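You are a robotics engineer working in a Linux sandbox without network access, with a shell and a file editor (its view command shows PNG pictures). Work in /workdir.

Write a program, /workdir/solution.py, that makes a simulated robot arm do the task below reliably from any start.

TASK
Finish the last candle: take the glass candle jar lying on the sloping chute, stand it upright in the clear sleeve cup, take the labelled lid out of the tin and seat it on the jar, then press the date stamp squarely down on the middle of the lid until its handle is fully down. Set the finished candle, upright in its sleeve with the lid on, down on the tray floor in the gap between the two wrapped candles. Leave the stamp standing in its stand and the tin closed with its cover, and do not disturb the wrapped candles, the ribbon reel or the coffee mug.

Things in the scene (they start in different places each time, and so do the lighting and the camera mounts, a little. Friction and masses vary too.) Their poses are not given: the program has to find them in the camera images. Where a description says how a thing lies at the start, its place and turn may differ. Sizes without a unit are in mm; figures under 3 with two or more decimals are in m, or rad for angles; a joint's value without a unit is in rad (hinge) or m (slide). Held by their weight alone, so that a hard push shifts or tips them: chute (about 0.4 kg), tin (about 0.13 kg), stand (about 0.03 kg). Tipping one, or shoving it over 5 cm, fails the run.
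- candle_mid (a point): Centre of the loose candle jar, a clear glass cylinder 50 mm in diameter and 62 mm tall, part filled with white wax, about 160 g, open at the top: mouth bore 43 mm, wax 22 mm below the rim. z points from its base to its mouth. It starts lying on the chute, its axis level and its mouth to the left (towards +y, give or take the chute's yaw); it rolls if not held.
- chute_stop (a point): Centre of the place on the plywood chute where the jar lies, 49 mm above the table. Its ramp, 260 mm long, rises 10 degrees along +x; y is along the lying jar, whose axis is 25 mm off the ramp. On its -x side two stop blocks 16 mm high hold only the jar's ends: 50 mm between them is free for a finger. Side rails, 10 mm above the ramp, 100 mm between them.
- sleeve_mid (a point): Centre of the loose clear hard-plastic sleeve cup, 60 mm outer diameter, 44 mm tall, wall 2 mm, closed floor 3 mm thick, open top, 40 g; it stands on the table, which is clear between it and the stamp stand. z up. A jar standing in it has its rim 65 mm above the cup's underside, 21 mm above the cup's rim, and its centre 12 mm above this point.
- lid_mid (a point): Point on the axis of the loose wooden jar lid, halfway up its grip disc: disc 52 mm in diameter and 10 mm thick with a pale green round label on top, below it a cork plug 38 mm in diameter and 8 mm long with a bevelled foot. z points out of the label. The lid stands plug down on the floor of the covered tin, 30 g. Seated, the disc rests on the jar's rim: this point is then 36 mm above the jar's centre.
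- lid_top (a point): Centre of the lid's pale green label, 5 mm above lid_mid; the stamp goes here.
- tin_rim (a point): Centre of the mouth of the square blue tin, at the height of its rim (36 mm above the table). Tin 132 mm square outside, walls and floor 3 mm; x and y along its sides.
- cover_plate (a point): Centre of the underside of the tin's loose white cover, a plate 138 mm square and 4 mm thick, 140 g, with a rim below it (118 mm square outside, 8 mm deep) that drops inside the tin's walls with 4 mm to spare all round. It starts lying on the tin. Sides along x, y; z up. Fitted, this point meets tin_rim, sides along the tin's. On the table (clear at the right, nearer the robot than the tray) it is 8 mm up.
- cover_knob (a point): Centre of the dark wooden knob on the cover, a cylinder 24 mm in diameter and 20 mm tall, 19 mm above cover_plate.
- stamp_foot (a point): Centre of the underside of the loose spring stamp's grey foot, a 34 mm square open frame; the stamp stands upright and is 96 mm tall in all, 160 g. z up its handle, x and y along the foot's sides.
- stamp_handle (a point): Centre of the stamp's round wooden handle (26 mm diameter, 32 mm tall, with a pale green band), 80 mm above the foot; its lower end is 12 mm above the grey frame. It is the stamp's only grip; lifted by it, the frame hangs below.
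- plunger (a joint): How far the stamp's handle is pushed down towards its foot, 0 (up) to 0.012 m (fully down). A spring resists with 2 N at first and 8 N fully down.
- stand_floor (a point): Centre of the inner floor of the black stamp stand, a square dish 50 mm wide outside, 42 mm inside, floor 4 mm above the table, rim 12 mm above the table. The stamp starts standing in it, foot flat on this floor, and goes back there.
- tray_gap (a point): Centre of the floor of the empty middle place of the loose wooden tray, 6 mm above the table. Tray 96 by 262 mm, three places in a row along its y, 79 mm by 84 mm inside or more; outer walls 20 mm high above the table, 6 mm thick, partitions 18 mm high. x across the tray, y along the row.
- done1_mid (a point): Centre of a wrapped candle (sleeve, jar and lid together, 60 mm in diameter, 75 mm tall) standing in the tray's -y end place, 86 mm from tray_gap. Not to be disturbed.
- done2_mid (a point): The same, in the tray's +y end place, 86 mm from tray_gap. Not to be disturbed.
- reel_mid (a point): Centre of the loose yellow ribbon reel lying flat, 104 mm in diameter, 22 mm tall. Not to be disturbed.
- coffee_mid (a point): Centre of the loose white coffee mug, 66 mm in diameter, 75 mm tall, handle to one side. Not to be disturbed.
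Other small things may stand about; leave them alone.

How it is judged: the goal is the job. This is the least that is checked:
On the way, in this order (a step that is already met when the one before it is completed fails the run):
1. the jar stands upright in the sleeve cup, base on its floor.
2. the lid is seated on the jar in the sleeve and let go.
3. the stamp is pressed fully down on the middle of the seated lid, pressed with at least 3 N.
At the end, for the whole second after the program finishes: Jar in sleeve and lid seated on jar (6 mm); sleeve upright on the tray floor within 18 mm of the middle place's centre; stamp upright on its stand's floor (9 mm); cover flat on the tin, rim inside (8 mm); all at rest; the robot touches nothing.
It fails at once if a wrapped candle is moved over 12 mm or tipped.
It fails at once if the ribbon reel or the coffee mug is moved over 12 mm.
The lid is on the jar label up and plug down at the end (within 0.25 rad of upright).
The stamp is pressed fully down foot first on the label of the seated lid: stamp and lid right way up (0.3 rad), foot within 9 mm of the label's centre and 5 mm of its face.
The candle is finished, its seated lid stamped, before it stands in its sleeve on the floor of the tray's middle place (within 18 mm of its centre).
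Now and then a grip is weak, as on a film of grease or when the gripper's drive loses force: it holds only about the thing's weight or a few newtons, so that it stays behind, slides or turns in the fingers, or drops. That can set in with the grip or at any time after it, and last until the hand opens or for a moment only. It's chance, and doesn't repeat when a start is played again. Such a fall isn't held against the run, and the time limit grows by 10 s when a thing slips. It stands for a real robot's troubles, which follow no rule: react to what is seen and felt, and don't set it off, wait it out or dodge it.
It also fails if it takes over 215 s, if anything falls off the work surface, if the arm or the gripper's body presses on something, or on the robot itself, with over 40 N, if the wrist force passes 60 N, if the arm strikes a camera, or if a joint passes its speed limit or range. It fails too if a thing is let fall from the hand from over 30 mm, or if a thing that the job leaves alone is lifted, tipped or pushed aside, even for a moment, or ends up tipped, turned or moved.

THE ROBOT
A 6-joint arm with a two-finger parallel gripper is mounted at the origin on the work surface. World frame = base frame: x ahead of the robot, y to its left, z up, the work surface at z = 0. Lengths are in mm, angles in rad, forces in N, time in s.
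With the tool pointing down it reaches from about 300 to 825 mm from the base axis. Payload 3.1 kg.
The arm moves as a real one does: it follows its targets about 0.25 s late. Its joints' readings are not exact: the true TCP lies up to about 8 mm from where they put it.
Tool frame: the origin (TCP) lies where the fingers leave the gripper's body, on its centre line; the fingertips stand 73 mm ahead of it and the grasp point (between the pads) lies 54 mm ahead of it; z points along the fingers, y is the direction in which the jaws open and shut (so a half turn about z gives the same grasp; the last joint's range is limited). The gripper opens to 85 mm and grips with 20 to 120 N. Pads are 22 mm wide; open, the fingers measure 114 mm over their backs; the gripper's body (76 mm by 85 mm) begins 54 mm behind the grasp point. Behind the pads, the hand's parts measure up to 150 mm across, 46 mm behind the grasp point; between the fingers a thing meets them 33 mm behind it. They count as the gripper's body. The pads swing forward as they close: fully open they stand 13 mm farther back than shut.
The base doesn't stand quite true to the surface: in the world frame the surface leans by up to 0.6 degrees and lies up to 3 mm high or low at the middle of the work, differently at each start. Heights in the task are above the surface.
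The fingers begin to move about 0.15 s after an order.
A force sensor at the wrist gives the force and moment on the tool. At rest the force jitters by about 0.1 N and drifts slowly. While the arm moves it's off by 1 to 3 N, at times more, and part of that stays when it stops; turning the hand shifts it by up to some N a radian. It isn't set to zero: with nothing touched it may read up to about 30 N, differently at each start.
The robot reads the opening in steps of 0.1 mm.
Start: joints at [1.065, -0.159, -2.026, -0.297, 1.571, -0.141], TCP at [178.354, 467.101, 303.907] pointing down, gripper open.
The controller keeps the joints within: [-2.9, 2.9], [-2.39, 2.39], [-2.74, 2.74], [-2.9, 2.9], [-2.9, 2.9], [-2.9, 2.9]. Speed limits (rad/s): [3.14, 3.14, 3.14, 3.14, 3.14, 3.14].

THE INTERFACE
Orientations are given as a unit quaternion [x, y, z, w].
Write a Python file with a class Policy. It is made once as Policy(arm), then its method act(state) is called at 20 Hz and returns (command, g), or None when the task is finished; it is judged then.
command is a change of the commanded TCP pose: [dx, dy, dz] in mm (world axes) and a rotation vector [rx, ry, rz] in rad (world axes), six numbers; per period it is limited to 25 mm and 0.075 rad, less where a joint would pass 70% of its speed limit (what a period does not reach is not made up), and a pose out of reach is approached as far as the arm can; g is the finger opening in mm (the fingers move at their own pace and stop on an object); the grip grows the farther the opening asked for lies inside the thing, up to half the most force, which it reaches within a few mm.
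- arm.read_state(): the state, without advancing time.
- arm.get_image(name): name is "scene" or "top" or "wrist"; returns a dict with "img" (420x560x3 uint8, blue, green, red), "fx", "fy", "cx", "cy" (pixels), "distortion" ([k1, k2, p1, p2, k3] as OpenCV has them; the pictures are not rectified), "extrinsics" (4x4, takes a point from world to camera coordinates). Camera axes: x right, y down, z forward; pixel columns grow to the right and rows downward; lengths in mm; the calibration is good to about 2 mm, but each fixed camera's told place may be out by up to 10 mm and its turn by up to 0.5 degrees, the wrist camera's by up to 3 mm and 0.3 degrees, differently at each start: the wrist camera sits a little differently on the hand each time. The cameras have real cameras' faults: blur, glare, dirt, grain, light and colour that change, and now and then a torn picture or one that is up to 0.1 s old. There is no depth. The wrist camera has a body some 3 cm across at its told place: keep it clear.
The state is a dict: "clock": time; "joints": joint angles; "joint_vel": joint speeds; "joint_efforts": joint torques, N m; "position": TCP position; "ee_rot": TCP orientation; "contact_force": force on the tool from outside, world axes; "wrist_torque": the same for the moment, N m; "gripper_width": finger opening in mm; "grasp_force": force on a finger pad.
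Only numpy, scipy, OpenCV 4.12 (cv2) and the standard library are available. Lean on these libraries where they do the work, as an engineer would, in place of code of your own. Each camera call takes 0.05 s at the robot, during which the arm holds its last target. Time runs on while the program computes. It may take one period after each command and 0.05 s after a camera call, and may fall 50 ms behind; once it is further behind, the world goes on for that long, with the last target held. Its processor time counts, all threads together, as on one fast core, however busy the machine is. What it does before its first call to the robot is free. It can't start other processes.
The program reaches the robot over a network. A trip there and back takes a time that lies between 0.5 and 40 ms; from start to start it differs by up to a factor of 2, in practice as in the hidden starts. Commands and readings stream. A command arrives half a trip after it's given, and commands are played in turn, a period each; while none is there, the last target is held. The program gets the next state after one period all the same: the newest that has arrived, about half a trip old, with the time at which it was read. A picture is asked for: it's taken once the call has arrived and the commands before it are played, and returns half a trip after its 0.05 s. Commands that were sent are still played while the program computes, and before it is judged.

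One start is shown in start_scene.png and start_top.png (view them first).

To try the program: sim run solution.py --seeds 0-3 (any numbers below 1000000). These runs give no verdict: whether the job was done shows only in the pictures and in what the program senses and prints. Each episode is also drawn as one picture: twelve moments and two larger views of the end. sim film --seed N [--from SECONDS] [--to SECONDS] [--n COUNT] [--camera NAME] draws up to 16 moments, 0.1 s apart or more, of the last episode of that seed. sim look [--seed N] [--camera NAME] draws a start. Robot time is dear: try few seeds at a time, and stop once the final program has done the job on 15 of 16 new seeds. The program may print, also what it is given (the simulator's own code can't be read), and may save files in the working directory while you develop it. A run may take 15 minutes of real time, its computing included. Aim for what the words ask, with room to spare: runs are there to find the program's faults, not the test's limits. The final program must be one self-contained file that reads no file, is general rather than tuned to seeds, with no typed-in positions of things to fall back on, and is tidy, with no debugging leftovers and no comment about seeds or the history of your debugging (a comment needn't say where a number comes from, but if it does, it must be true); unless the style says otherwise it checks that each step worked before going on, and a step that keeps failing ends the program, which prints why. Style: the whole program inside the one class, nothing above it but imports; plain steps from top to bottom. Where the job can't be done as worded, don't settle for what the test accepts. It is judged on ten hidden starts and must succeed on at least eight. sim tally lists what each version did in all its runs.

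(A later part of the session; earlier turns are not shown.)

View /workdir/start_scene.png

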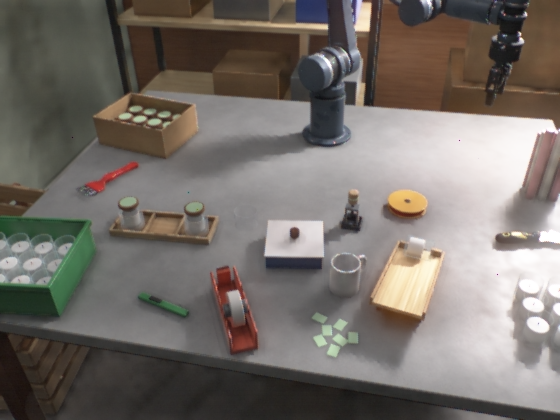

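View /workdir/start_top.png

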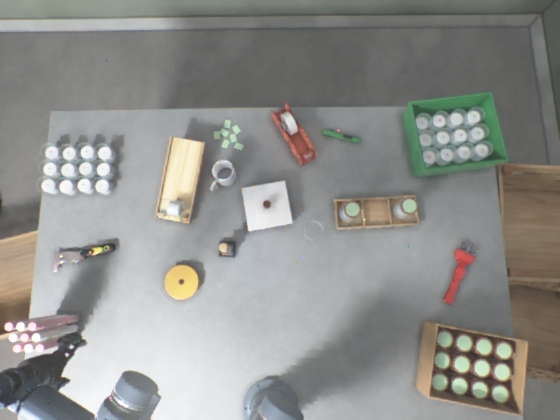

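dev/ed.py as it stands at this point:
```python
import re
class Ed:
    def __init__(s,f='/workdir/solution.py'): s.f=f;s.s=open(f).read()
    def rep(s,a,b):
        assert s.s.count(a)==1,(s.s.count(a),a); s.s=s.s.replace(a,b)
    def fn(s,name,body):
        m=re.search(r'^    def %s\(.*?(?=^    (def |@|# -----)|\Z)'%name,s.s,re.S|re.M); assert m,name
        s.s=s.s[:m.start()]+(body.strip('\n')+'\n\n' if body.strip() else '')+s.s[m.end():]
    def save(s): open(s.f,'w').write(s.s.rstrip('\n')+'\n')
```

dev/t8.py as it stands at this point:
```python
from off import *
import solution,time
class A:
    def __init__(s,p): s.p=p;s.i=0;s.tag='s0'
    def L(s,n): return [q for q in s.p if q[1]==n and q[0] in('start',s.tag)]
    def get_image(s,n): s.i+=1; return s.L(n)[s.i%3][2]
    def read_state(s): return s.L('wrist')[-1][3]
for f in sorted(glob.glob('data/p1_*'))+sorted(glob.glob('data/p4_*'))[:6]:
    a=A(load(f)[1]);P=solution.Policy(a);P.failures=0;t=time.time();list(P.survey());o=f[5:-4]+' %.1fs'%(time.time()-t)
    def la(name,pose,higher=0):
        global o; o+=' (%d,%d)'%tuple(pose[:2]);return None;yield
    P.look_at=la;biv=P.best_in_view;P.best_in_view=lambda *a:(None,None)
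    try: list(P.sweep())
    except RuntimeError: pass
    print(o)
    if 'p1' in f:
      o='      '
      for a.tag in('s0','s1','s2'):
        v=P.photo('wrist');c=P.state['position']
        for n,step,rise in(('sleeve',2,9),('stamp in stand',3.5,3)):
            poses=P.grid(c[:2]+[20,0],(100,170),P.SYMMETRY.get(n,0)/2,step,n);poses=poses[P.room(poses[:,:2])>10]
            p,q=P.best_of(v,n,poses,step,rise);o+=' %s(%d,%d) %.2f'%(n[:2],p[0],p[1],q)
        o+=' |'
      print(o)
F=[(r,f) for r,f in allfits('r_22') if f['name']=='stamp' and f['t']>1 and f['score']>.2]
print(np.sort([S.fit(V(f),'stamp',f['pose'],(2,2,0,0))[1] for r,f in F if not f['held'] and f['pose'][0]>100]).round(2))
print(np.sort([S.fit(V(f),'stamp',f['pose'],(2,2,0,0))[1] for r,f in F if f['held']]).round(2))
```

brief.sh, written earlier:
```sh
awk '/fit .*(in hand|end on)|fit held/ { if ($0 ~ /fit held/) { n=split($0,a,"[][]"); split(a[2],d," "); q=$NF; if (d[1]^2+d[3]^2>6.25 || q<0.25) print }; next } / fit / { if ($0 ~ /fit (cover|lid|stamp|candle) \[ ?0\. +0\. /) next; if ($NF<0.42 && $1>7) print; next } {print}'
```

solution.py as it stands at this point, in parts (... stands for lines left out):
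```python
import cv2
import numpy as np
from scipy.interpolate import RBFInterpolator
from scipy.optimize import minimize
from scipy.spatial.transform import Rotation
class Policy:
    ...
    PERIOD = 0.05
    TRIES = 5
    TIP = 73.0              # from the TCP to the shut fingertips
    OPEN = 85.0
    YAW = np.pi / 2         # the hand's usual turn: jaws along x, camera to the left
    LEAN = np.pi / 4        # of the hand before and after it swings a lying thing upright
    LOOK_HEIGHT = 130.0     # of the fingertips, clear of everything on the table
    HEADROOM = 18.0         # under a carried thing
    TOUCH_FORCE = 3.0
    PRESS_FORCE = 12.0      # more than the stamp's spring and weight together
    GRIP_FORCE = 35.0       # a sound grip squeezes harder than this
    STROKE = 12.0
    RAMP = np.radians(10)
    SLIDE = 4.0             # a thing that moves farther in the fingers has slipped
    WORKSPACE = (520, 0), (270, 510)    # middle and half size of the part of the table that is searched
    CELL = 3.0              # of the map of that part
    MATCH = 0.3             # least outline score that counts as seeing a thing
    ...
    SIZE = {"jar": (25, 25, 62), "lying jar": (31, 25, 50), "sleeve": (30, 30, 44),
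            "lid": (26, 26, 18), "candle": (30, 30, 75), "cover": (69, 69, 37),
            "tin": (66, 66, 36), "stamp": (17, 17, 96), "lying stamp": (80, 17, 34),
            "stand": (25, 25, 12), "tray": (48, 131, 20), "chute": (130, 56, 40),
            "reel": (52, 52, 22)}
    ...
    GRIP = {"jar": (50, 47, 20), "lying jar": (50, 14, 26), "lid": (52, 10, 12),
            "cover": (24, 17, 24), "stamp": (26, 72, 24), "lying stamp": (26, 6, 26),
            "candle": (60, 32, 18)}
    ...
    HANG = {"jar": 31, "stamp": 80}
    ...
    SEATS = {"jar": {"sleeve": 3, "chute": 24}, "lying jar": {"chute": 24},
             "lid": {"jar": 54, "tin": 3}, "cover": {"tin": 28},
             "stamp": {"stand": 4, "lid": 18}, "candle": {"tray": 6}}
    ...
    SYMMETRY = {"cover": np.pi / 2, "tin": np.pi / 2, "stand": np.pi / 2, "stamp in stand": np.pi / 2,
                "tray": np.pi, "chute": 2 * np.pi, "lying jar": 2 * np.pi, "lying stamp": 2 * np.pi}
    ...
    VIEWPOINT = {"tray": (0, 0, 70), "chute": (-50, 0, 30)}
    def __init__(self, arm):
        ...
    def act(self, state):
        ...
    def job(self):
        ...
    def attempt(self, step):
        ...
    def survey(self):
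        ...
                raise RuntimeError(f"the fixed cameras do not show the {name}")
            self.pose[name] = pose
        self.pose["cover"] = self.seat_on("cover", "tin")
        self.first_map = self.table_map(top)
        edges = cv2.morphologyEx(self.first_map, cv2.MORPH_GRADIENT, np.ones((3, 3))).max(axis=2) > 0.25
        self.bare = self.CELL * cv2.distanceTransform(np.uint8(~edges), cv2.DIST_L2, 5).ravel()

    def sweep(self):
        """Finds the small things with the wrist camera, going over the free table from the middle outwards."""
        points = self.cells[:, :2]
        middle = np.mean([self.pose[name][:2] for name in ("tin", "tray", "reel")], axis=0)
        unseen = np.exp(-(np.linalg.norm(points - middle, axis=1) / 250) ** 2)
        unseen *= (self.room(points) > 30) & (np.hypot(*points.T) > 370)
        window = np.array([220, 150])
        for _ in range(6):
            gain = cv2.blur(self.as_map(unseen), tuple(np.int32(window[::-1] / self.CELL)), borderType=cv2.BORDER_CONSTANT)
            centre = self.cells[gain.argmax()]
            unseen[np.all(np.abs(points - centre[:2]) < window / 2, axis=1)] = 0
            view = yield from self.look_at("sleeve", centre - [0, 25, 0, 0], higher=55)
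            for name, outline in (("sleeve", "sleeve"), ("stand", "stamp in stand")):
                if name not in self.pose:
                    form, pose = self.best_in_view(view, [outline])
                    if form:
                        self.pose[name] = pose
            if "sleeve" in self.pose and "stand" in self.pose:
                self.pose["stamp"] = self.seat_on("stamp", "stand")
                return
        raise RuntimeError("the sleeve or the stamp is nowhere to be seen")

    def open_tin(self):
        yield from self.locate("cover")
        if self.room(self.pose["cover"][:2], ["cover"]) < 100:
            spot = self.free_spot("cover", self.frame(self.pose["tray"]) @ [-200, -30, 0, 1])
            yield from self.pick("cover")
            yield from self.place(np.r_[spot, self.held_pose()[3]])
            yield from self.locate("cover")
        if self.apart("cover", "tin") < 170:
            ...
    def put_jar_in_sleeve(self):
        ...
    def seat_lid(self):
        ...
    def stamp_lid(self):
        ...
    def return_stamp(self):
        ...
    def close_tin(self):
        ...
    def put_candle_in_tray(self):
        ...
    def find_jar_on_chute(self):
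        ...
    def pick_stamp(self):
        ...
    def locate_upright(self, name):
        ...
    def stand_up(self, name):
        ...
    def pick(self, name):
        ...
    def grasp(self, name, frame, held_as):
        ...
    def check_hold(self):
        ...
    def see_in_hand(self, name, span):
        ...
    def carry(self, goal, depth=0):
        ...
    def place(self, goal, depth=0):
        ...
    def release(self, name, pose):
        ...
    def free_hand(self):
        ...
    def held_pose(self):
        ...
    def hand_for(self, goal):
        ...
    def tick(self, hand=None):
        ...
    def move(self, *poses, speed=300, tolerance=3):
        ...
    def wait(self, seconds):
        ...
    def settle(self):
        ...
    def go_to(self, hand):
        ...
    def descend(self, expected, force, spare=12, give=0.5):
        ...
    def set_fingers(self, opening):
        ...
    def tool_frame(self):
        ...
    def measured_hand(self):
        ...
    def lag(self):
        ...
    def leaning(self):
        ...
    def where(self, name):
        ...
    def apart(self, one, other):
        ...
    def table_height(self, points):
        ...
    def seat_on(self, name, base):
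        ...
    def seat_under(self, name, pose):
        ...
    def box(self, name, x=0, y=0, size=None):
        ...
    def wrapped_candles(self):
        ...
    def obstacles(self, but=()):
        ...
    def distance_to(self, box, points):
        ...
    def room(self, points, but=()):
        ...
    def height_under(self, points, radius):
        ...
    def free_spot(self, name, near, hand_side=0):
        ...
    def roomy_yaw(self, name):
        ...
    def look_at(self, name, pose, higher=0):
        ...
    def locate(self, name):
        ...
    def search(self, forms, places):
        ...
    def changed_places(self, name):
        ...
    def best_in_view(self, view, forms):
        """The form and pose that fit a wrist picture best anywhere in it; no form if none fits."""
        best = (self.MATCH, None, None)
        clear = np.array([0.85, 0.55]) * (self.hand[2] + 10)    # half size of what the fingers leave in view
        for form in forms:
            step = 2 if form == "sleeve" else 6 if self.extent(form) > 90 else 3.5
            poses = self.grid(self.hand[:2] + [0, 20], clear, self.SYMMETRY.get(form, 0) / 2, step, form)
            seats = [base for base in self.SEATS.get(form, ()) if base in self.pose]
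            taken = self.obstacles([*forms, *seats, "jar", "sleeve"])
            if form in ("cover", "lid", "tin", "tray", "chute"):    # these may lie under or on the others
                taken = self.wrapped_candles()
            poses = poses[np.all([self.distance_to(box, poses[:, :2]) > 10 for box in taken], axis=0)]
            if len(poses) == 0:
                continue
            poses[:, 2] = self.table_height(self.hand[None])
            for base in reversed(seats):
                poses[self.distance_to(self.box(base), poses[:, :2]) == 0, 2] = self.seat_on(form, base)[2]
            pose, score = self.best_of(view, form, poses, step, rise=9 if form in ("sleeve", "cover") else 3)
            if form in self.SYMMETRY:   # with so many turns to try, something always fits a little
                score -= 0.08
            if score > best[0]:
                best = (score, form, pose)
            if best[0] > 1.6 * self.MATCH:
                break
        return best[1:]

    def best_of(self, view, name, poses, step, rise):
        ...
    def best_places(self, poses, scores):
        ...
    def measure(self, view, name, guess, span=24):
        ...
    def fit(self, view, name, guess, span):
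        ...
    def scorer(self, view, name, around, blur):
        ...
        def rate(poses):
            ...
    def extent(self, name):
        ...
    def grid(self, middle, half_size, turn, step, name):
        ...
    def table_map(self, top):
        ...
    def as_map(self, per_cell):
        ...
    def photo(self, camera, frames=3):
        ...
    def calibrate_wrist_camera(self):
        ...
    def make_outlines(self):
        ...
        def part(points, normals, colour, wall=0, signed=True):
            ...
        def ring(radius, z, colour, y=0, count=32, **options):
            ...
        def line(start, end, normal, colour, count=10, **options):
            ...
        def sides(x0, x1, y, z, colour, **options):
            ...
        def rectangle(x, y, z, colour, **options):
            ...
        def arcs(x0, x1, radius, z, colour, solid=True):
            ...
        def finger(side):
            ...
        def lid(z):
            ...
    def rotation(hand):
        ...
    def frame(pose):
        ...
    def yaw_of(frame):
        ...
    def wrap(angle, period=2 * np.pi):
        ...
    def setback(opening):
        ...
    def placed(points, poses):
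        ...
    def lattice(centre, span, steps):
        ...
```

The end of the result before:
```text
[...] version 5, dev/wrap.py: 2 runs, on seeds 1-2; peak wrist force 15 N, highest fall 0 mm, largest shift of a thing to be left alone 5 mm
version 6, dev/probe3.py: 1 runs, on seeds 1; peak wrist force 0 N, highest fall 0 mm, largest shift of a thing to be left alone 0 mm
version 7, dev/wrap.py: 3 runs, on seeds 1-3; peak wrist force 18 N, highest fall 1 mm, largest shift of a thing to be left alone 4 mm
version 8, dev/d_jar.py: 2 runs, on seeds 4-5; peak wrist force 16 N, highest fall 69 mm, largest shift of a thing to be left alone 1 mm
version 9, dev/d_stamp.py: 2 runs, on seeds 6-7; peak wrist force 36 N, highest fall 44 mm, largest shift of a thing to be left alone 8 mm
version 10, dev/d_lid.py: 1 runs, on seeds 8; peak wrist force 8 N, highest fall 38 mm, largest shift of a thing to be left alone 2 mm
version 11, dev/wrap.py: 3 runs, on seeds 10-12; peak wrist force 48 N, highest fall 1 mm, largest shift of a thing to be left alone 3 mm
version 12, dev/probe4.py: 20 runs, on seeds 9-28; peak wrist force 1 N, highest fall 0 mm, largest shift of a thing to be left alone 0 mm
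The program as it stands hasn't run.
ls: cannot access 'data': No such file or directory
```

```bash
cd /workdir && cat -n solution.py | sed -n 900,1000p; cat dev/o1.txt | tail -30; nproc
```

View /workdir/start_top.png

```text
   900	            "reel": [ring(52, 22, warm / 0.2, wall=22), ring(8, 22, -light / 0.1, count=12)],
   901	            "sleeve": [ring(30, 44, light / 0.02, count=48), ring(28, 44, -light / 0.02, count=48)],
   902	            "jar": [ring(20.6, 40, light / 0.06, wall=31), rim, wick],
   903	            "jar in hand": [np.vstack([ring(20.6, 40, light / 0.1, wall=31), rim])],
   904	            "jar end on": [ring(20.6, 40, light / 0.1, signed=False), wick],
   905	            "lying jar": [sides(-20, 7, 20.6, 25, blue / 0.1), arcs(-22, 9, 20.6, 25, blue / 0.1),
   906	                          sides(12, 29, 25, 25, light / 0.03, signed=False),
   907	                          sides(12, 15, 1, 25, -light / 0.1, count=4)],
   908	            "lid": lid(18),
   909	            "candle": lid(75),
   910	            "stand": [rectangle(25, 25, 12, -light / 0.04, wall=12), rectangle(21, 21, 12, -light / 0.04)],
   911	            "stamp": [handle],
   912	            "stamp end on": [handle],
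   913	            "stamp in stand": [rectangle(25, 25, 12, -light / 0.07, wall=12), handle],
   914	            "lying stamp": [np.vstack([sides(-14, 14, 12.7, 17, yellow / 0.08), arcs(-16, 16, 12.7, 17, yellow / 0.08)]),
   915	                            arcs(-1.5, 1.5, 12.7, 17, green / 0.05, solid=False),
   916	                            sides(-77, -31, 16, 33, light / 0.08, wall=32, signed=False)],
   917	        }
   918	
   919	    # ------------------------------------------------------------------ geometry
   920	
   921	    @staticmethod
   922	    def rotation(hand):
   923	        return Rotation.from_euler("ZXY", [hand[3], np.pi + hand[4], hand[5]])
   924	
   925	    @staticmethod
   926	    def frame(pose):
   927	        cos, sin = np.cos(pose[3]), np.sin(pose[3])
   928	        return np.array([[cos, -sin, 0, pose[0]], [sin, cos, 0, pose[1]], [0, 0, 1, pose[2]], [0, 0, 0, 1]])
   929	
   930	    @staticmethod
   931	    def yaw_of(frame):
   932	        return np.arctan2(frame[1, 0], frame[0, 0])
   933	
   934	    @staticmethod
   935	    def wrap(angle, period=2 * np.pi):
   936	        return (angle + period / 2) % period - period / 2
   937	
   938	    @staticmethod
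   939	    def setback(opening):
   940	        """How far the fingertips stand back from where they are when shut."""
   941	        return 57 - np.sqrt(57 ** 2 - (opening / 2 - 6) ** 2)
   942	
   943	    @staticmethod
   944	    def placed(points, poses):
   945	        """The points moved to each of the poses."""
   946	        x, y, z = np.float32(points).T
   947	        dx, dy, dz, yaw = np.float32(poses).T[:, :, None]
   948	        cos, sin = np.cos(yaw), np.sin(yaw)
   949	        return np.stack([cos * x - sin * y + dx, sin * x + cos * y + dy, z + dz], axis=-1)
   950	
   951	    @staticmethod
   952	    def lattice(centre, span, steps):
   953	        axes = [middle + step * np.arange(-round(half / step), round(half / step) + 1)
   954	                for middle, half, step in zip(centre, span, steps)]
   955	        return np.stack(np.meshgrid(*axes, indexing="ij"), axis=-1).reshape(-1, 4)
    61.6 fit stamp [521.94 187.84   3.96   0.5 ] d [-0.03  0.    0.    0.  ] q 0.56
    61.6 fit stand [522.15 186.28  -0.04   0.29] d [ 0.21 -1.57  0.   -0.2 ] q 0.55
    63.7 fit stamp [ 0.    0.   -2.39  0.  ] d [ 0.    0.   -2.39  0.  ] q 0.38
    64.5 fit held stamp  d [ 0.    0.   -2.48  0.  ] q 0.39
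    66.4 fit held stamp  d [ 0.   0.  -2.2  0. ] q 0.38
    68.8 descend stamp short 1.1 force 17.2 peak 17.0 23.985000000000003 62
    69.8 fit held stamp  d [ 0.    0.   -2.25  0.  ] q 0.39
    71.7 fit held stamp  d [ 0.    0.   -2.39  0.  ] q 0.39
    74.2 descend stamp short -0.6 force 4.1 peak 4.3 23.985000000000003 60
    75.9 fit stamp [522.76 187.22   3.96   0.29] d [0.71 0.16 0.   0.  ] q 0.57
    75.9 fit stand [521.35 186.91  -0.04   0.29] d [-0.69 -0.15  0.    0.  ] q 0.51
    78.4 fit cover [ 356.27 -297.94   -0.7     0.03] d [ 0.02  0.03 -0.46  0.  ] q 0.82
    80.7 fit cover [0.   0.   0.56 0.  ] d [0.   0.   0.56 0.  ] q 0.56
    81.7 fit held cover  d [0.   0.   0.61 0.  ] q 0.55
    85.1 fit held cover  d [0.   0.   0.56 0.  ] q 0.51
    87.8 descend cover short -0.6 force 7.3 peak 7.8 21.771 60
    89.5 fit cover [664.67  71.16  28.15   0.03] d [ 0.85 -0.25 -0.    0.  ] q 0.76
    91.4 fit tray [ 555.95 -256.95    2.84    0.06] d [1.16 2.02 3.05 0.03] q 0.60
    93.1 fit candle [488.18 -42.69  -0.33   0.  ] d [ 0.17 -1.25  0.    0.  ] q 0.73
    95.5 fit candle [ 0.    0.   -1.22  0.  ] d [ 0.    0.   -1.22  0.  ] q 0.18
    96.4 fit held candle  d [ 0.    0.   -1.36  0.  ] q 0.20
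    98.4 fit held candle  d [ 0.    0.   -0.33  0.  ] q 0.20
    101.7 descend candle short -1.7 force 6.7 peak 6.8 57.687000000000005 65
    103.7 fit candle [ 556.78 -258.31    8.84    0.06] d [ 0.83 -1.36  0.    0.  ] q 0.57
    The candle is finished.
    wall 549 in act 135
seed 10 drawn, picture: /workdir/pics/film_30_10.png
seed 11 drawn, picture: /workdir/pics/film_30_11.png
seed 12 drawn, picture: /workdir/pics/film_30_12.png
3 run
4
```

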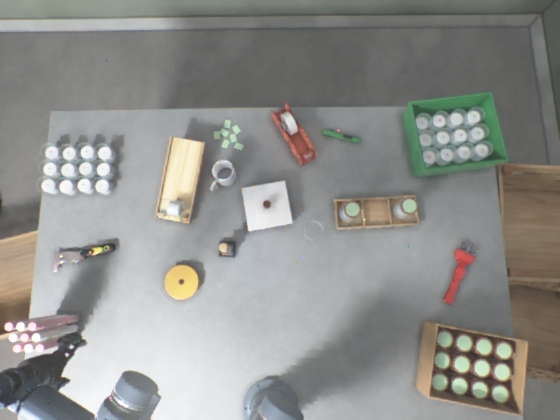

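```bash
cd /workdir/dev && cat > e.py <<'E'
from ed import *
e=Ed()
e.fn('sweep','''
    def sweep(self):
        """Finds the small things with the wrist camera, going over the free table from the middle outwards."""
        points = self.cells[:, :2]
        middle = np.mean([self.pose[name][:2] for name in ("tin", "tray", "reel")], axis=0)
        reach = np.hypot(*points.T)
        unseen = np.exp(-(np.linalg.norm(points - middle, axis=1) / 250) ** 2)
        unseen *= (self.room(points) > 30) & (reach > 370) & (reach < 640 + 50 * self.failures)
        window = np.array([220, 150]) - 15 * self.failures
        cells_across = np.int32(window[::-1] / self.CELL)
        for _ in range(4 + self.failures):
            gain = cv2.blur(self.as_map(unseen), cells_across, borderType=cv2.BORDER_CONSTANT)
            centre = self.cells[gain.argmax()]
            unseen[np.all(np.abs(points - centre[:2]) < window / 2, axis=1)] = 0
            view = yield from self.look_at("sleeve", centre - [0, 25, 0, 0], higher=55)
            for name, outline in (("sleeve", "sleeve"), ("stand", "stamp in stand")):
                if name not in self.pose:
                    form, pose = self.best_in_view(view, [outline])
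                    if form:
                        self.pose[name] = pose
            if "sleeve" in self.pose and "stand" in self.pose:
                self.pose["stamp"] = self.seat_on("stamp", "stand")
                return
        raise RuntimeError("the sleeve or the stamp is nowhere to be seen")
''')
e.rep("score -= 0.08","score -= 0.05")
e.save()
E
python3 e.py; python3 t8.py 2>&1 | head -30; cd ..; sim run dev/wrap.py --seeds 11,17,22 > dev/o1.txt 2>&1; sh dev/brief.sh < dev/o1.txt
```

```text
p1_00 4.0s (466,119) (463,-112) (442,-259) (379,38)
       sl(528,228) 0.13 st(438,302) 0.13 | sl(425,149) 0.70 st(467,-76) 0.43 | sl(502,-79) 0.22 st(466,-73) 0.29 |
p1_01 3.8s (475,83) (442,-181) (451,-64) (442,-328)
       sl(490,202) 0.19 st(461,207) 0.13 | sl(410,133) 0.61 st(434,-48) 0.55 | sl(470,-97) 0.16 st(436,-77) 0.11 |
p1_02 3.6s (469,35) (478,-112) (490,164) (424,-259)
       sl(626,195) 0.24 st(605,112) 0.22 | sl(422,74) 0.55 st(506,-124) 0.58 | sl(489,-115) 0.15 st(507,-123) 0.59 |
p1_03 3.5s (478,-106) (457,74) (448,-253) (523,-73)
       sl(541,156) 0.15 st(440,155) 0.16 | sl(447,-138) 0.45 st(399,129) 0.65 | sl(448,-139) 0.38 st(449,-144) 0.13 |
p1_04 4.4s (478,-10) (475,140) (481,-157) (427,-304)
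       sl(509,126) 0.22 st(515,113) 0.48 | sl(517,-132) 0.53 st(515,114) 0.53 | sl(518,-131) 0.48 st(465,-338) 0.14 |
p1_05 2.7s (475,89) (463,-103) (433,-250) (388,47)
       sl(452,155) 0.48 st(455,256) 0.29 | sl(451,155) 0.35 st(486,-157) 0.38 | sl(525,-145) 0.17 st(489,-153) 0.46 |
p1_06 4.0s (505,-58) (451,92) (454,-205) (472,242)
       sl(464,111) 0.15 st(443,298) 0.17 | sl(495,-116) 0.62 st(486,80) 0.60 | sl(497,-115) 0.66 st(456,-154) 0.13 |
p1_07 3.5s (478,-82) (421,68) (403,-229) (508,218)
       sl(497,376) 0.12 st(585,152) 0.14 | sl(432,-149) 0.13 st(447,-136) 0.50 | sl(481,-122) 0.17 st(450,-150) 0.21 |
p4_223586_24265 3.5s (469,-100) (472,50) (430,-247) (421,143)
p4_223587_24263 3.4s (478,-58) (433,107) (391,-205) (388,257)
p4_223587_24267 3.8s (475,-1) (466,149) (469,-148) (370,-295)
p4_223596_24262 3.9s (478,-64) (445,86) (442,-211) (502,224)
p4_223615_25586 3.9s (475,-43) (472,107) (460,-190) (517,170)
p4_223616_25637 4.1s (466,44) (457,-103) (508,164) (412,-250)
[0.2  0.25 0.27 0.43 0.48 0.52 0.52 0.53 0.53 0.53 0.54 0.54 0.54 0.54 0.54 0.54 0.55 0.59 0.6  0.62 0.62 0.64 0.65 0.65 0.65 0.65 0.65]
[0.35 0.35 0.37 0.37 0.38 0.38 0.38 0.38 0.39 0.39 0.4  0.4  0.4  0.4  0.4  0.4  0.41 0.41 0.41 0.41 0.41 0.41 0.44 0.44 0.54 0.54 0.56 0.56 0.57 0.57 0.58 0.58 0.59
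 0.59 0.59 0.6  0.6  0.6 ]
seed 11: ran (105.82 s, 2.9 s of it while the program computed)
  peaks (forces smoothed over 0.04 s; joint_speed as a share of its limit): {'wrist_N': 13.49, 'joint_speed': 0.45}
  printed:
    id 224108_713
    0.4 best covered tin [631.91  -8.75   0.    -0.01] 0.72 hand [177.59 465.48 229.14]
    0.4 best tray [ 566.99 -351.03    0.      0.  ] 0.55 hand [177.59 465.48 229.14]
    0.4 best chute [546.97 247.56   0.    -0.17] 0.44 hand [177.59 465.48 229.14]
    0.4 best reel [350.18 322.62   0.     0.  ] 0.49 hand [177.59 465.48 229.14]
    4.8 best sleeve [ 423.78 -163.53   -5.53    0.  ] 0.39 hand [ 469. -100.  185.]
    4.8 best stamp in stand [ 530.32 -184.77    0.12    0.3 ] 0.15 hand [ 469. -100.  185.]
    7.6 best stamp in stand [468.37 153.15  -2.67   0.44] 0.58 hand [472.  50. 185.]
    18.0 descend cover short 0.2 force 9.6 peak 10.4 21.894000000000002 61
    34.9 descend jar short 1.6 force 14.3 peak 14.3 48.216 63
    47.5 descend jar short 1.3 force 9.6 peak 9.7 47.724000000000004 63
    56 s, seat_lid: the lid slipped out of the fingers
    58.6 best lid [672.4   -3.8   -3.64   0.  ] 0.71 hand [640.97  -1.24 230.  ]
    66.9 descend None short 14.0 force 10.4 peak 11.3 63.96 5
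    68 s, seat_lid: something keeps the fingers from the lid
    70.5 best lid [681.11  -3.25  -1.93   0.  ] 0.73 hand [672.02  -4.   230.  ]
    78.8 descend None short 14.0 force 10.6 peak 11.0 63.96 5
    80 s, seat_lid: something keeps the fingers from the lid
    82.5 best lid [689.96  -3.31  -2.06   0.  ] 0.73 hand [681.04  -3.78 230.  ]
    90.8 descend None short 14.1 force 10.5 peak 10.8 63.96 5
    92 s, seat_lid: something keeps the fingers from the lid
    94.4 best lid [698.09  -3.09  -0.75   0.  ] 0.74 hand [689.81  -3.69 230.  ]
    102.8 descend None short 14.1 force 10.5 peak 10.7 63.96 5
    104 s, seat_lid: something keeps the fingers from the lid
    Giving up: seat_lid failed 5 times
    wall 544 in act 142
seed 17: ran (105.94 s, 1.72 s of it while the program computed)
  peaks (forces smoothed over 0.04 s; joint_speed as a share of its limit): {'wrist_N': 16.09, 'joint_speed': 0.44}
  printed:
    id 224108_712
    0.3 best covered tin [610.68  27.45   0.     0.05] 0.82 hand [176.89 465.77 229.13]
    0.3 best tray [ 606.48 -266.75    0.      0.11] 0.65 hand [176.89 465.77 229.13]
    0.3 best chute [604.15 251.     0.    -0.17] 0.64 hand [176.89 465.77 229.13]
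    0.3 best reel [316.42 257.84   0.     0.  ] 0.66 hand [176.89 465.77 229.13]
    4.0 best sleeve [ 461.86 -140.14   -3.19    0.  ] 0.47 hand [472. -61. 185.]
    4.0 best stamp in stand [ 601.85 -124.6    -2.67    0.69] 0.12 hand [472. -61. 185.]
    6.7 best stamp in stand [438.93 150.92   4.09  -0.09] 0.54 hand [463.  89. 185.]
    16.9 descend cover short -3.1 force 7.9 peak 8.4 21.771 60
    33.6 descend jar short 1.8 force 17.0 peak 17.2 48.339 63
    41.1 fit held jar in hand  d [0.   0.   2.58 0.  ] q 0.50
    46.4 descend jar short 0.5 force 6.7 peak 7.0 47.724000000000004 62
    58.5 descend lid short 1.1 force 8.2 peak 9.4 47.601000000000006 62
    69.8 descend stamp short -0.4 force 16.5 peak 17.4 24.108 62
    75.3 descend stamp short -0.4 force 3.7 peak 3.9 24.108 61
    88.5 descend cover short -0.3 force 7.6 peak 8.0 21.894000000000002 60
    97.2 fit held candle  d [ 0.    0.   -0.56  0.  ] q 0.13
    99.0 fit held candle  d [0.   0.   0.19 0.  ] q 0.14
    102.3 descend candle short -0.7 force 7.2 peak 7.4 58.179 65
    The candle is finished.
    wall 587 in act 151
seed 22: ran (102.54 s, 1.85 s of it while the program computed)
  peaks (forces smoothed over 0.04 s; joint_speed as a share of its limit): {'wrist_N': 16.09, 'joint_speed': 0.42}
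  printed:
    id 224108_714
    0.3 best covered tin [602.75  23.62   0.    -0.23] 0.84 hand [176.02 466.04 226.47]
    0.3 best tray [ 619.73 -244.13    0.     -0.04] 0.65 hand [176.02 466.04 226.47]
    0.3 best chute [611.51 307.65   0.     0.  ] 0.61 hand [176.02 466.04 226.47]
    0.3 best reel [383.78 282.49   0.     0.  ] 0.70 hand [176.02 466.04 226.47]
    4.9 best sleeve [413.36 108.85 -12.46   0.  ] 0.26 hand [466.  98. 185.]
    4.9 best stamp in stand [421.58 100.72  -4.3    0.03] 0.57 hand [466.  98. 185.]
    6.8 best sleeve [501.8  -89.79  -2.2    0.  ] 0.64 hand [ 457. -100.  185.]
    16.1 descend cover short 1.6 force 7.4 peak 7.5 21.771 60
    33.1 descend jar short 1.0 force 12.8 peak 13.1 48.216 63
    46.0 descend jar short 0.0 force 5.8 peak 6.1 47.601000000000006 62
    57.5 descend lid short 0.0 force 5.6 peak 6.4 47.47800000000001 62
    67.9 descend stamp short -0.1 force 16.0 peak 17.1 24.108 62
    72.9 descend stamp short -1.4 force 3.7 peak 4.0 24.108 61
    85.4 descend cover short -0.5 force 7.3 peak 7.8 21.771 60
    95.9 fit held candle  d [0.   0.   3.14 0.  ] q 0.27
    99.2 descend candle short -1.3 force 7.6 peak 7.8 58.056000000000004 65
    The candle is finished.
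    wall 568 in act 148
seed 11 drawn, picture: /workdir/pics/film_53_11.png
seed 17 drawn, picture: /workdir/pics/film_53_17.png
seed 22 drawn, picture: /workdir/pics/film_53_22.png
3 run
```

```bash
cd /workdir; awk '/^seed 11: /,/^seed 17/' dev/o1.txt | sed -n '/^    4[7-9]\./,/^    8[0-9]\./p'; sim film --seed 11 --from 53 --to 70 --n 12 --camera wrist; cat dev/lg.py dev/sheet.py
```

View /workdir/pics/film_53_11.png

```text
    47.5 descend jar short 1.3 force 9.6 peak 9.7 47.724000000000004 63
    49.3 fit jar [ 425.9  -166.58   -3.23    0.  ] d [ 1.52 -2.48  0.    0.  ] q 0.57
    49.7 fit sleeve [ 425.22 -164.18   -5.47    0.  ] d [ 0.85 -0.08  0.68  0.  ] q 0.45
    51.4 fit tin [641.53  -2.02  -4.47   0.01] d [9.62 6.73 0.   0.02] q 0.68
    52.4 fit lid [644.64  -0.45  -1.47   0.01] d [3.11 1.58 0.   0.  ] q 0.77
    54.7 fit lid [0.   0.   1.64 0.  ] d [0.   0.   1.64 0.  ] q 0.76
    55.6 fit held lid  d [0.   0.   1.45 0.  ] q 0.75
    56 s, seat_lid: the lid slipped out of the fingers
    58.6 best lid [672.4   -3.8   -3.64   0.  ] 0.71 hand [640.97  -1.24 230.  ]
    59.9 fit lid [671.71  -3.46  -1.47   0.  ] d [-0.68  0.34  0.    0.  ] q 0.78
    61.7 fit jar [ 425.66 -165.8    -2.47    0.  ] d [-0.23  0.78  0.    0.  ] q 0.58
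    63.5 fit lid [672.02  -4.    -1.47   0.  ] d [ 0.31 -0.54  0.    0.  ] q 0.78
    66.9 descend None short 14.0 force 10.4 peak 11.3 63.96 5
    68 s, seat_lid: something keeps the fingers from the lid
    70.5 best lid [681.11  -3.25  -1.93   0.  ] 0.73 hand [672.02  -4.   230.  ]
    71.8 fit lid [680.69  -3.2   -1.47   0.  ] d [-0.43  0.05  0.    0.  ] q 0.78
    73.6 fit jar [ 425.61 -165.61   -2.47    0.  ] d [-0.05  0.19  0.    0.  ] q 0.57
    75.5 fit lid [681.04  -3.78  -1.47   0.  ] d [ 0.35 -0.59  0.    0.  ] q 0.78
    78.8 descend None short 14.0 force 10.6 peak 11.0 63.96 5
    80 s, seat_lid: something keeps the fingers from the lid
    82.5 best lid [689.96  -3.31  -2.06   0.  ] 0.73 hand [681.04  -3.78 230.  ]
picture: /workdir/pics/part_1_11.png
import sys
from u import *
log,_=load(glob.glob('data/r_%s*'%sys.argv[1])[0]);a,b=float(sys.argv[2]),float(sys.argv[3])
for l in [l for l in log if a<=l[0]['clock']<=b][::int(sys.argv[4])]:
    st=l[0];print('%.2f'%st['clock'],l[1].round(1),st['contact_force'].round(1),st['wrist_torque'].round(2),'w %.1f f %.1f'%(st['gripper_width'],st['grasp_force']),l[2],l[3])
import sys;sys.path.insert(0,'/workdir')
from u import *
import solution
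S=solution.Policy(None)
def tile(f,pose=None,name=None,w=130,sc=2,out=300):
    pose=f['pose'] if pose is None else pose; name=name or f['name']
    e=np.vstack(S.outlines[name]);P=f['P'];cam=np.linalg.solve(P[:,:3],-P[:,3]);F=S.frame(pose)
    eye=(np.linalg.inv(F)@[*cam,1])[:3];pt=e[:,:3].copy();pt[:,2]-=e[:,9]*(((eye-pt)*e[:,3:6]).sum(1)>0)
    uv=cv2.perspectiveTransform(S.placed(pt,pose[None]),P)[0];c=(uv.max(0)+uv.min(0))/2;h=max(np.ptp(uv,axis=0).max()*.75,40)
    k=out/2/h;A=np.array([[k,0,out/2-k*c[0]],[0,k,out/2-k*c[1]]]);i=f['img'].astype('f4');i=np.clip(i/np.median(i)*105,0,255).astype('u1')
    im=cv2.warpAffine(i,A,(out,out),flags=cv2.INTER_CUBIC)
    for q in uv@A[:,:2].T+A[:,2]: cv2.circle(im,tuple(int(t) for t in q*16),16,(0,0,255),-1,cv2.LINE_AA,4)
    cv2.putText(im,'%.0f %s %.2f'%(f['t'],name,f['score']),(2,14),0,.5,(0,255,255));return im
if __name__=='__main__':
    T=[]
    for a in sys.argv[1].split(','):
      for fn in sorted(glob.glob('data/r_%s*'%a)):
        log,fits=load(fn);T+=[tile(f) for f in fits if len(sys.argv)<3 or eval(sys.argv[2])]
    cv2.imwrite('a.png',grid(T,6))
```

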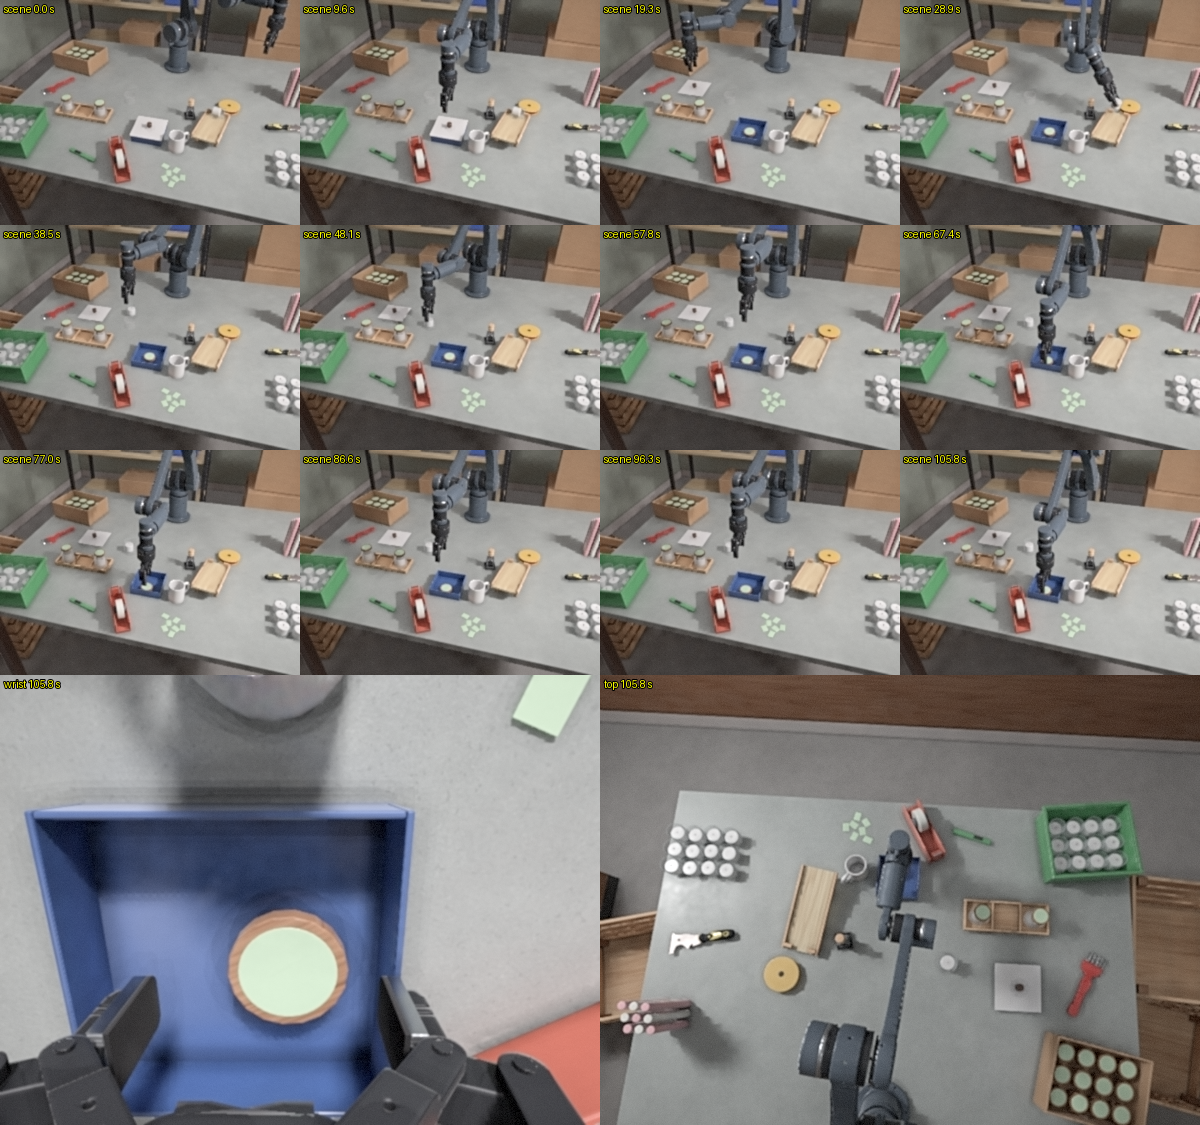

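View /workdir/pics/part_1_11.png

```bash
cd /workdir/dev; python3 lg.py 224108_713 53.5 57 1; cd ..; sim film --seed 11 --from 55.3 --to 56.9 --n 16 --camera wrist; sim tally | tail -3
```

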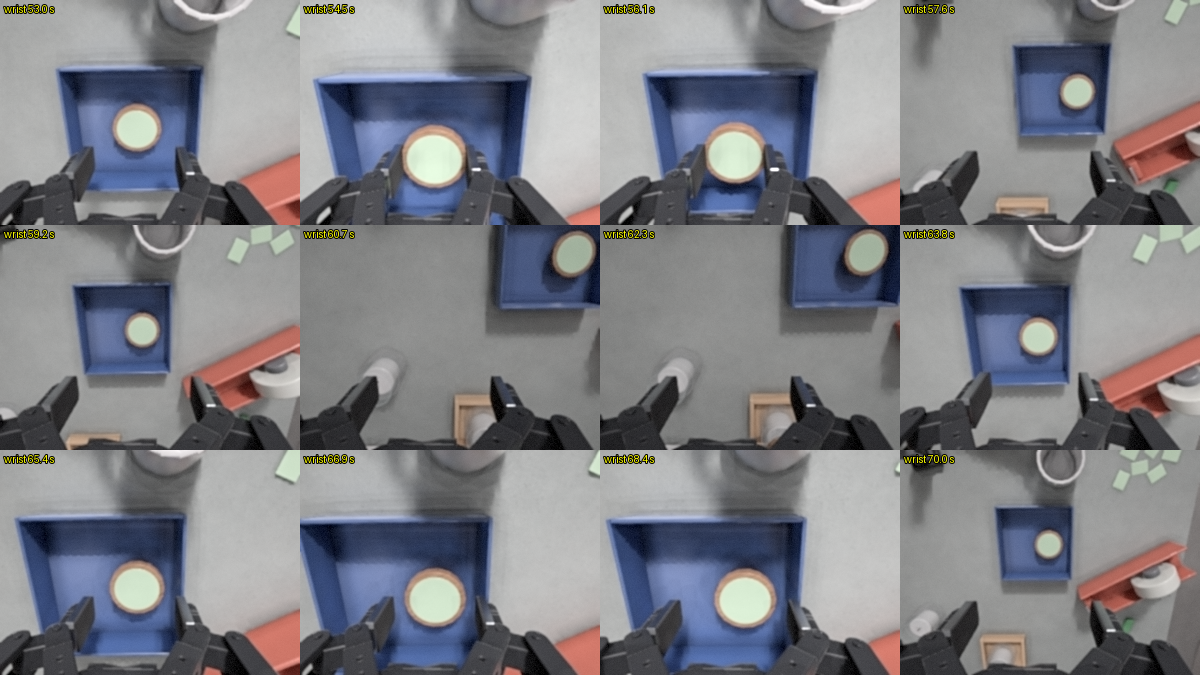

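```text
53.53 [644.6  -0.4  12.    1.6   0.    0. ] [-4.   2.4 -2.6] [-0.03 -0.02  0.04] w 64.0 f 0.0 64 None
53.58 [644.6  -0.4   8.2   1.6   0.    0. ] [-4.4  2.3 -2.5] [-0.04 -0.02  0.04] w 64.0 f 0.0 64 None
53.63 [644.6  -0.4   5.8   1.6   0.    0. ] [-2.8  3.  -2.6] [-0.04 -0.01  0.04] w 64.0 f 0.0 64 None
53.68 [644.6  -0.4   4.9   1.6   0.    0. ] [-4.1  2.6 -1.9] [-0.03 -0.02  0.03] w 64.0 f 0.0 64 None
53.73 [644.6  -0.4   4.9   1.6   0.    0. ] [-3.4  1.5 -2.9] [-0.05 -0.02  0.03] w 64.0 f 0.0 64 None
53.78 [644.6  -0.4   4.9   1.6   0.    0. ] [-4.6  1.7 -3. ] [-0.04 -0.01  0.02] w 64.0 f 0.0 64 None
53.83 [644.6  -0.4   4.9   1.6   0.    0. ] [-4.5  3.2 -2.3] [-0.04 -0.02  0.03] w 64.0 f 0.0 64 None
53.88 [644.6  -0.4   4.9   1.6   0.    0. ] [-3.8  2.3 -3.4] [-0.04 -0.02  0.03] w 64.0 f 0.0 64 None
53.93 [644.6  -0.4   4.9   1.6   0.    0. ] [-3.3  2.3 -2.9] [-0.03 -0.02  0.03] w 64.0 f 0.0 64 None
53.98 [644.6  -0.4   4.9   1.6   0.    0. ] [-3.6  2.2 -2.7] [-0.03 -0.02  0.03] w 64.0 f 0.0 64 None
54.03 [644.6  -0.4   4.9   1.6   0.    0. ] [-3.7  2.5 -2.5] [-0.03 -0.01  0.04] w 64.0 f 0.0 64 None
54.08 [644.6  -0.4   4.9   1.6   0.    0. ] [-3.5  2.  -2.6] [-0.04 -0.01  0.04] w 64.0 f 0.0 64 None
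54.13 [644.6  -0.4   4.9   1.6   0.    0. ] [-3.6  2.1 -2.5] [-0.03 -0.03  0.03] w 64.0 f 0.0 64 None
54.18 [644.6  -0.4   4.9   1.6   0.    0. ] [-3.5  2.3 -2.6] [-0.03 -0.02  0.03] w 64.0 f 0.0 38 None
54.23 [644.6  -0.4   4.9   1.6   0.    0. ] [-3.7  2.3 -2.4] [-0.04 -0.01  0.02] w 64.0 f 0.0 38 None
54.28 [644.6  -0.4   4.9   1.6   0.    0. ] [-3.7  2.3 -2.5] [-0.03 -0.01  0.03] w 64.0 f 0.0 38 None
54.33 [644.6  -0.4   4.9   1.6   0.    0. ] [-3.7  2.4 -2.5] [-0.03 -0.01  0.03] w 64.0 f 0.0 38 None
54.38 [644.6  -0.4   4.9   1.6   0.    0. ] [-3.5  2.2 -2.7] [-0.03 -0.02  0.02] w 58.2 f 0.0 38 None
54.43 [644.6  -0.4   4.9   1.6   0.    0. ] [-6.   3.3  4.4] [-0.01  0.22  0.02] w 50.9 f 15.3 38 None
54.48 [644.6  -0.4   4.9   1.6   0.    0. ] [-2.2  2.6 -1.2] [-0.04 -0.09  0.03] w 48.2 f 61.7 38 None
54.53 [644.6  -0.4   4.9   1.6   0.    0. ] [-4.5  2.4  4.1] [-0.05  0.19  0.03] w 48.0 f 60.4 38 None
54.58 [644.6  -0.4   4.9   1.6   0.    0. ] [-4.6  2.3  2.1] [-0.03  0.2   0.04] w 47.8 f 60.9 38 None
54.63 [644.6  -0.4   4.9   1.6   0.    0. ] [-4.3  2.4  2.1] [-0.02  0.09  0.02] w 47.8 f 60.9 38 None
54.68 [644.6  -0.4   5.6   1.6   0.    0. ] [-4.3  2.2  2.2] [-0.03  0.18  0.04] w 47.7 f 60.8 38 lid
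54.79 [644.6  -0.4   7.3   1.6   0.    0. ] [-4.3  2.3  2.2] [-0.01  0.16  0.04] w 47.7 f 60.8 38 lid
54.84 [644.6  -0.4   9.6   1.6   0.    0. ] [-4.5  2.4  2.2] [-0.02  0.17  0.04] w 47.7 f 60.8 38 lid
54.89 [644.6  -0.4  12.2   1.6   0.    0. ] [-4.4  2.2  2.2] [-0.04  0.16  0.03] w 47.7 f 60.8 38 lid
54.94 [644.6  -0.4  14.5   1.6   0.    0. ] [-4.4  2.3  2.3] [-0.02  0.16  0.03] w 47.7 f 60.8 38 lid
54.99 [644.6  -0.4  16.2   1.6   0.    0. ] [-2.   2.5  1.8] [-0.01 -0.28  0.02] w 47.7 f 60.9 38 lid
55.04 [644.6  -0.4  16.9   1.6   0.    0. ] [-1.7  2.3  3. ] [-0.03 -0.37  0.02] w 47.7 f 61.0 38 lid
55.09 [644.6  -0.4  16.9   1.6   0.    0. ] [-2.8  1.9 -0.1] [-0.05 -0.26  0.03] w 47.7 f 61.2 38 lid
55.14 [644.6  -0.4  16.9   1.6   0.    0. ] [-4.   2.5 -3.4] [-0.04 -0.    0.03] w 47.7 f 61.6 38 lid
55.19 [644.6  -0.4  16.9   1.6   0.    0. ] [-3.7  3.1 -3.8] [-0.03 -0.01  0.03] w 47.7 f 61.6 38 lid
55.24 [644.6  -0.4  16.9   1.6   0.    0. ] [-3.3  2.5 -3.2] [-0.04 -0.02  0.04] w 47.7 f 61.6 38 lid
55.29 [644.6  -0.4  16.9   1.6   0.    0. ] [-3.7  3.  -3.1] [-0.05 -0.03  0.04] w 47.7 f 61.6 38 lid
55.34 [644.6  -0.4  16.9   1.6   0.    0. ] [-4.3  2.6 -3. ] [-0.04 -0.03  0.03] w 47.7 f 61.6 38 lid
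55.39 [644.6  -0.4  16.9   1.6   0.    0. ] [-3.8  2.1 -3.2] [-0.04 -0.03  0.04] w 47.7 f 61.6 38 lid
55.44 [644.6  -0.4  16.9   1.6   0.    0. ] [-3.7  2.  -3.3] [-0.03 -0.02  0.03] w 47.7 f 61.6 38 lid
55.49 [644.6  -0.4  16.9   1.6   0.    0. ] [-4.1  2.5 -3. ] [-0.04 -0.02  0.04] w 47.7 f 61.6 38 lid
55.54 [644.6  -0.4  17.5   1.6   0.    0. ] [-3.7  2.3 -2.8] [-0.03 -0.02  0.03] w 47.7 f 61.6 38 lid
55.64 [644.6  -0.4  19.4   1.6   0.    0. ] [-3.4  2.2 -2.9] [-0.03 -0.02  0.03] w 47.7 f 61.6 38 lid
55.69 [644.6  -0.4  22.4   1.6   0.    0. ] [-3.5  2.  -3.2] [-0.03 -0.01  0.03] w 47.7 f 61.6 38 lid
55.74 [644.6  -0.4  26.5   1.6   0.    0. ] [-3.2  2.5 -2.8] [-0.04 -0.01  0.04] w 47.7 f 61.6 38 lid
55.79 [644.6  -0.4  31.6   1.6   0.    0. ] [-3.5  3.  -3. ] [-0.04 -0.02  0.04] w 47.7 f 61.6 38 lid
55.84 [644.6  -0.4  37.7   1.6   0.    0. ] [-3.4  2.6 -3.1] [-0.04 -0.02  0.03] w 47.7 f 61.6 38 lid
55.89 [644.6  -0.4  44.7   1.6   0.    0. ] [-3.9  2.2 -3.2] [-0.04 -0.01  0.03] w 49.0 f 23.3 38 lid
55.94 [644.6  -0.4  52.5   1.6   0.    0. ] [-3.6  2.1 -3.9] [-0.03 -0.02  0.04] w 50.6 f 4.5 38 lid
55.99 [641.1  -3.2  56.6   1.6   0.    0. ] [-3.4  2.2 -3. ] [-0.03 -0.01  0.02] w 51.5 f 2.2 38 lid
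56.04 [633.7  -8.8  56.6   1.6   0.    0. ] [-3.   2.2 -2.8] [-0.05 -0.03  0.04] w 48.0 f 60.3 38 lid
56.09 [625.8 -14.8  56.6   1.6   0.    0. ] [-2.6  2.  -3.2] [-0.03 -0.01  0.03] w 46.2 f 61.4 38 lid
56.14 [617.5 -21.1  56.6   1.6   0.    0. ] [-3.2  0.8 -4.2] [-0.04 -0.01  0.03] w 45.5 f 61.3 38 lid
56.19 [608.8 -27.7  56.6   1.6   0.    0. ] [-3.2  2.6 -1.1] [-0.03 -0.12  0.04] w 45.0 f 61.1 38 lid
56.24 [608.8 -27.7  56.6   1.6   0.    0. ] [-1.8  2.  -0.6] [-0.04 -0.2   0.03] w 42.2 f 0.0 58 None
56.29 [608.8 -27.7  56.6   1.6   0.    0. ] [-3.   5.1 -0.7] [ 0.13 -0.04  0.04] w 38.1 f 0.0 58 None
56.34 [608.8 -27.7  56.6   1.6   0.    0. ] [-2.5  2.3 -2.8] [-0.03 -0.01  0.03] w 38.0 f 0.0 58 None
56.39 [608.8 -27.7  56.6   1.6   0.    0. ] [-4.   0.6 -2.2] [-0.04  0.02  0.03] w 38.0 f 0.0 58 None
56.44 [608.8 -27.7  56.6   1.6   0.    0. ] [-4.4  2.2 -2.1] [-0.04  0.02  0.03] w 43.9 f 0.0 58 None
56.49 [608.8 -27.7  56.6   1.6   0.    0. ] [-3.5  1.4 -2.5] [-0.06 -0.    0.04] w 51.2 f 0.0 58 None
56.54 [608.8 -27.7  56.6   1.6   0.    0. ] [-3.9  2.8 -2.7] [-0.01 -0.02  0.03] w 57.4 f 0.0 58 None
56.59 [608.8 -27.7  56.6   1.6   0.    0. ] [-3.8  2.6 -2.5] [-0.01 -0.01  0.04] w 57.9 f 0.0 58 None
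56.64 [608.8 -27.7  56.6   1.6   0.    0. ] [-3.6  2.8 -2.7] [-0.03 -0.01  0.02] w 58.1 f 0.0 58 None
56.69 [608.8 -27.7  56.6   1.6   0.    0. ] [-3.5  2.5 -2.5] [-0.03 -0.02  0.03] w 58.1 f 0.0 58 None
56.74 [608.8 -27.7  60.6   1.6   0.    0. ] [-3.5  2.6 -2.3] [-0.04 -0.03  0.04] w 58.1 f 0.0 58 None
56.79 [608.8 -27.7  71.1   1.6   0.    0. ] [-3.6  2.2 -2.2] [-0.05 -0.02  0.03] w 58.1 f 0.0 58 None
56.84 [608.8 -27.7  85.5   1.6   0.    0. ] [-3.6  2.4 -2.9] [-0.03 -0.02  0.03] w 58.1 f 0.0 58 None
56.89 [608.8 -27.7 101.1   1.6   0.    0. ] [-4.3  1.9 -3.8] [-0.03  0.02  0.03] w 58.1 f 0.0 58 None
56.94 [608.8 -27.7 115.4   1.6   0.    0. ] [-4.   2.6 -3. ] [-0.06 -0.05  0.04] w 58.1 f 0.0 58 None
56.99 [608.8 -27.7 125.9   1.6   0.    0. ] [-3.   2.2 -2.3] [-0.04 -0.03  0.03] w 58.1 f 0.0 58 None
picture: /workdir/pics/part_2_11.png
version 12, dev/probe4.py: 20 runs, on seeds 9-28; peak wrist force 1 N, highest fall 0 mm, largest shift of a thing to be left alone 0 mm
version 13, dev/wrap.py: 3 runs, on seeds 11,17,22; peak wrist force 16 N, highest fall 11 mm, largest shift of a thing to be left alone 2 mm
The program as it stands hasn't run.
```

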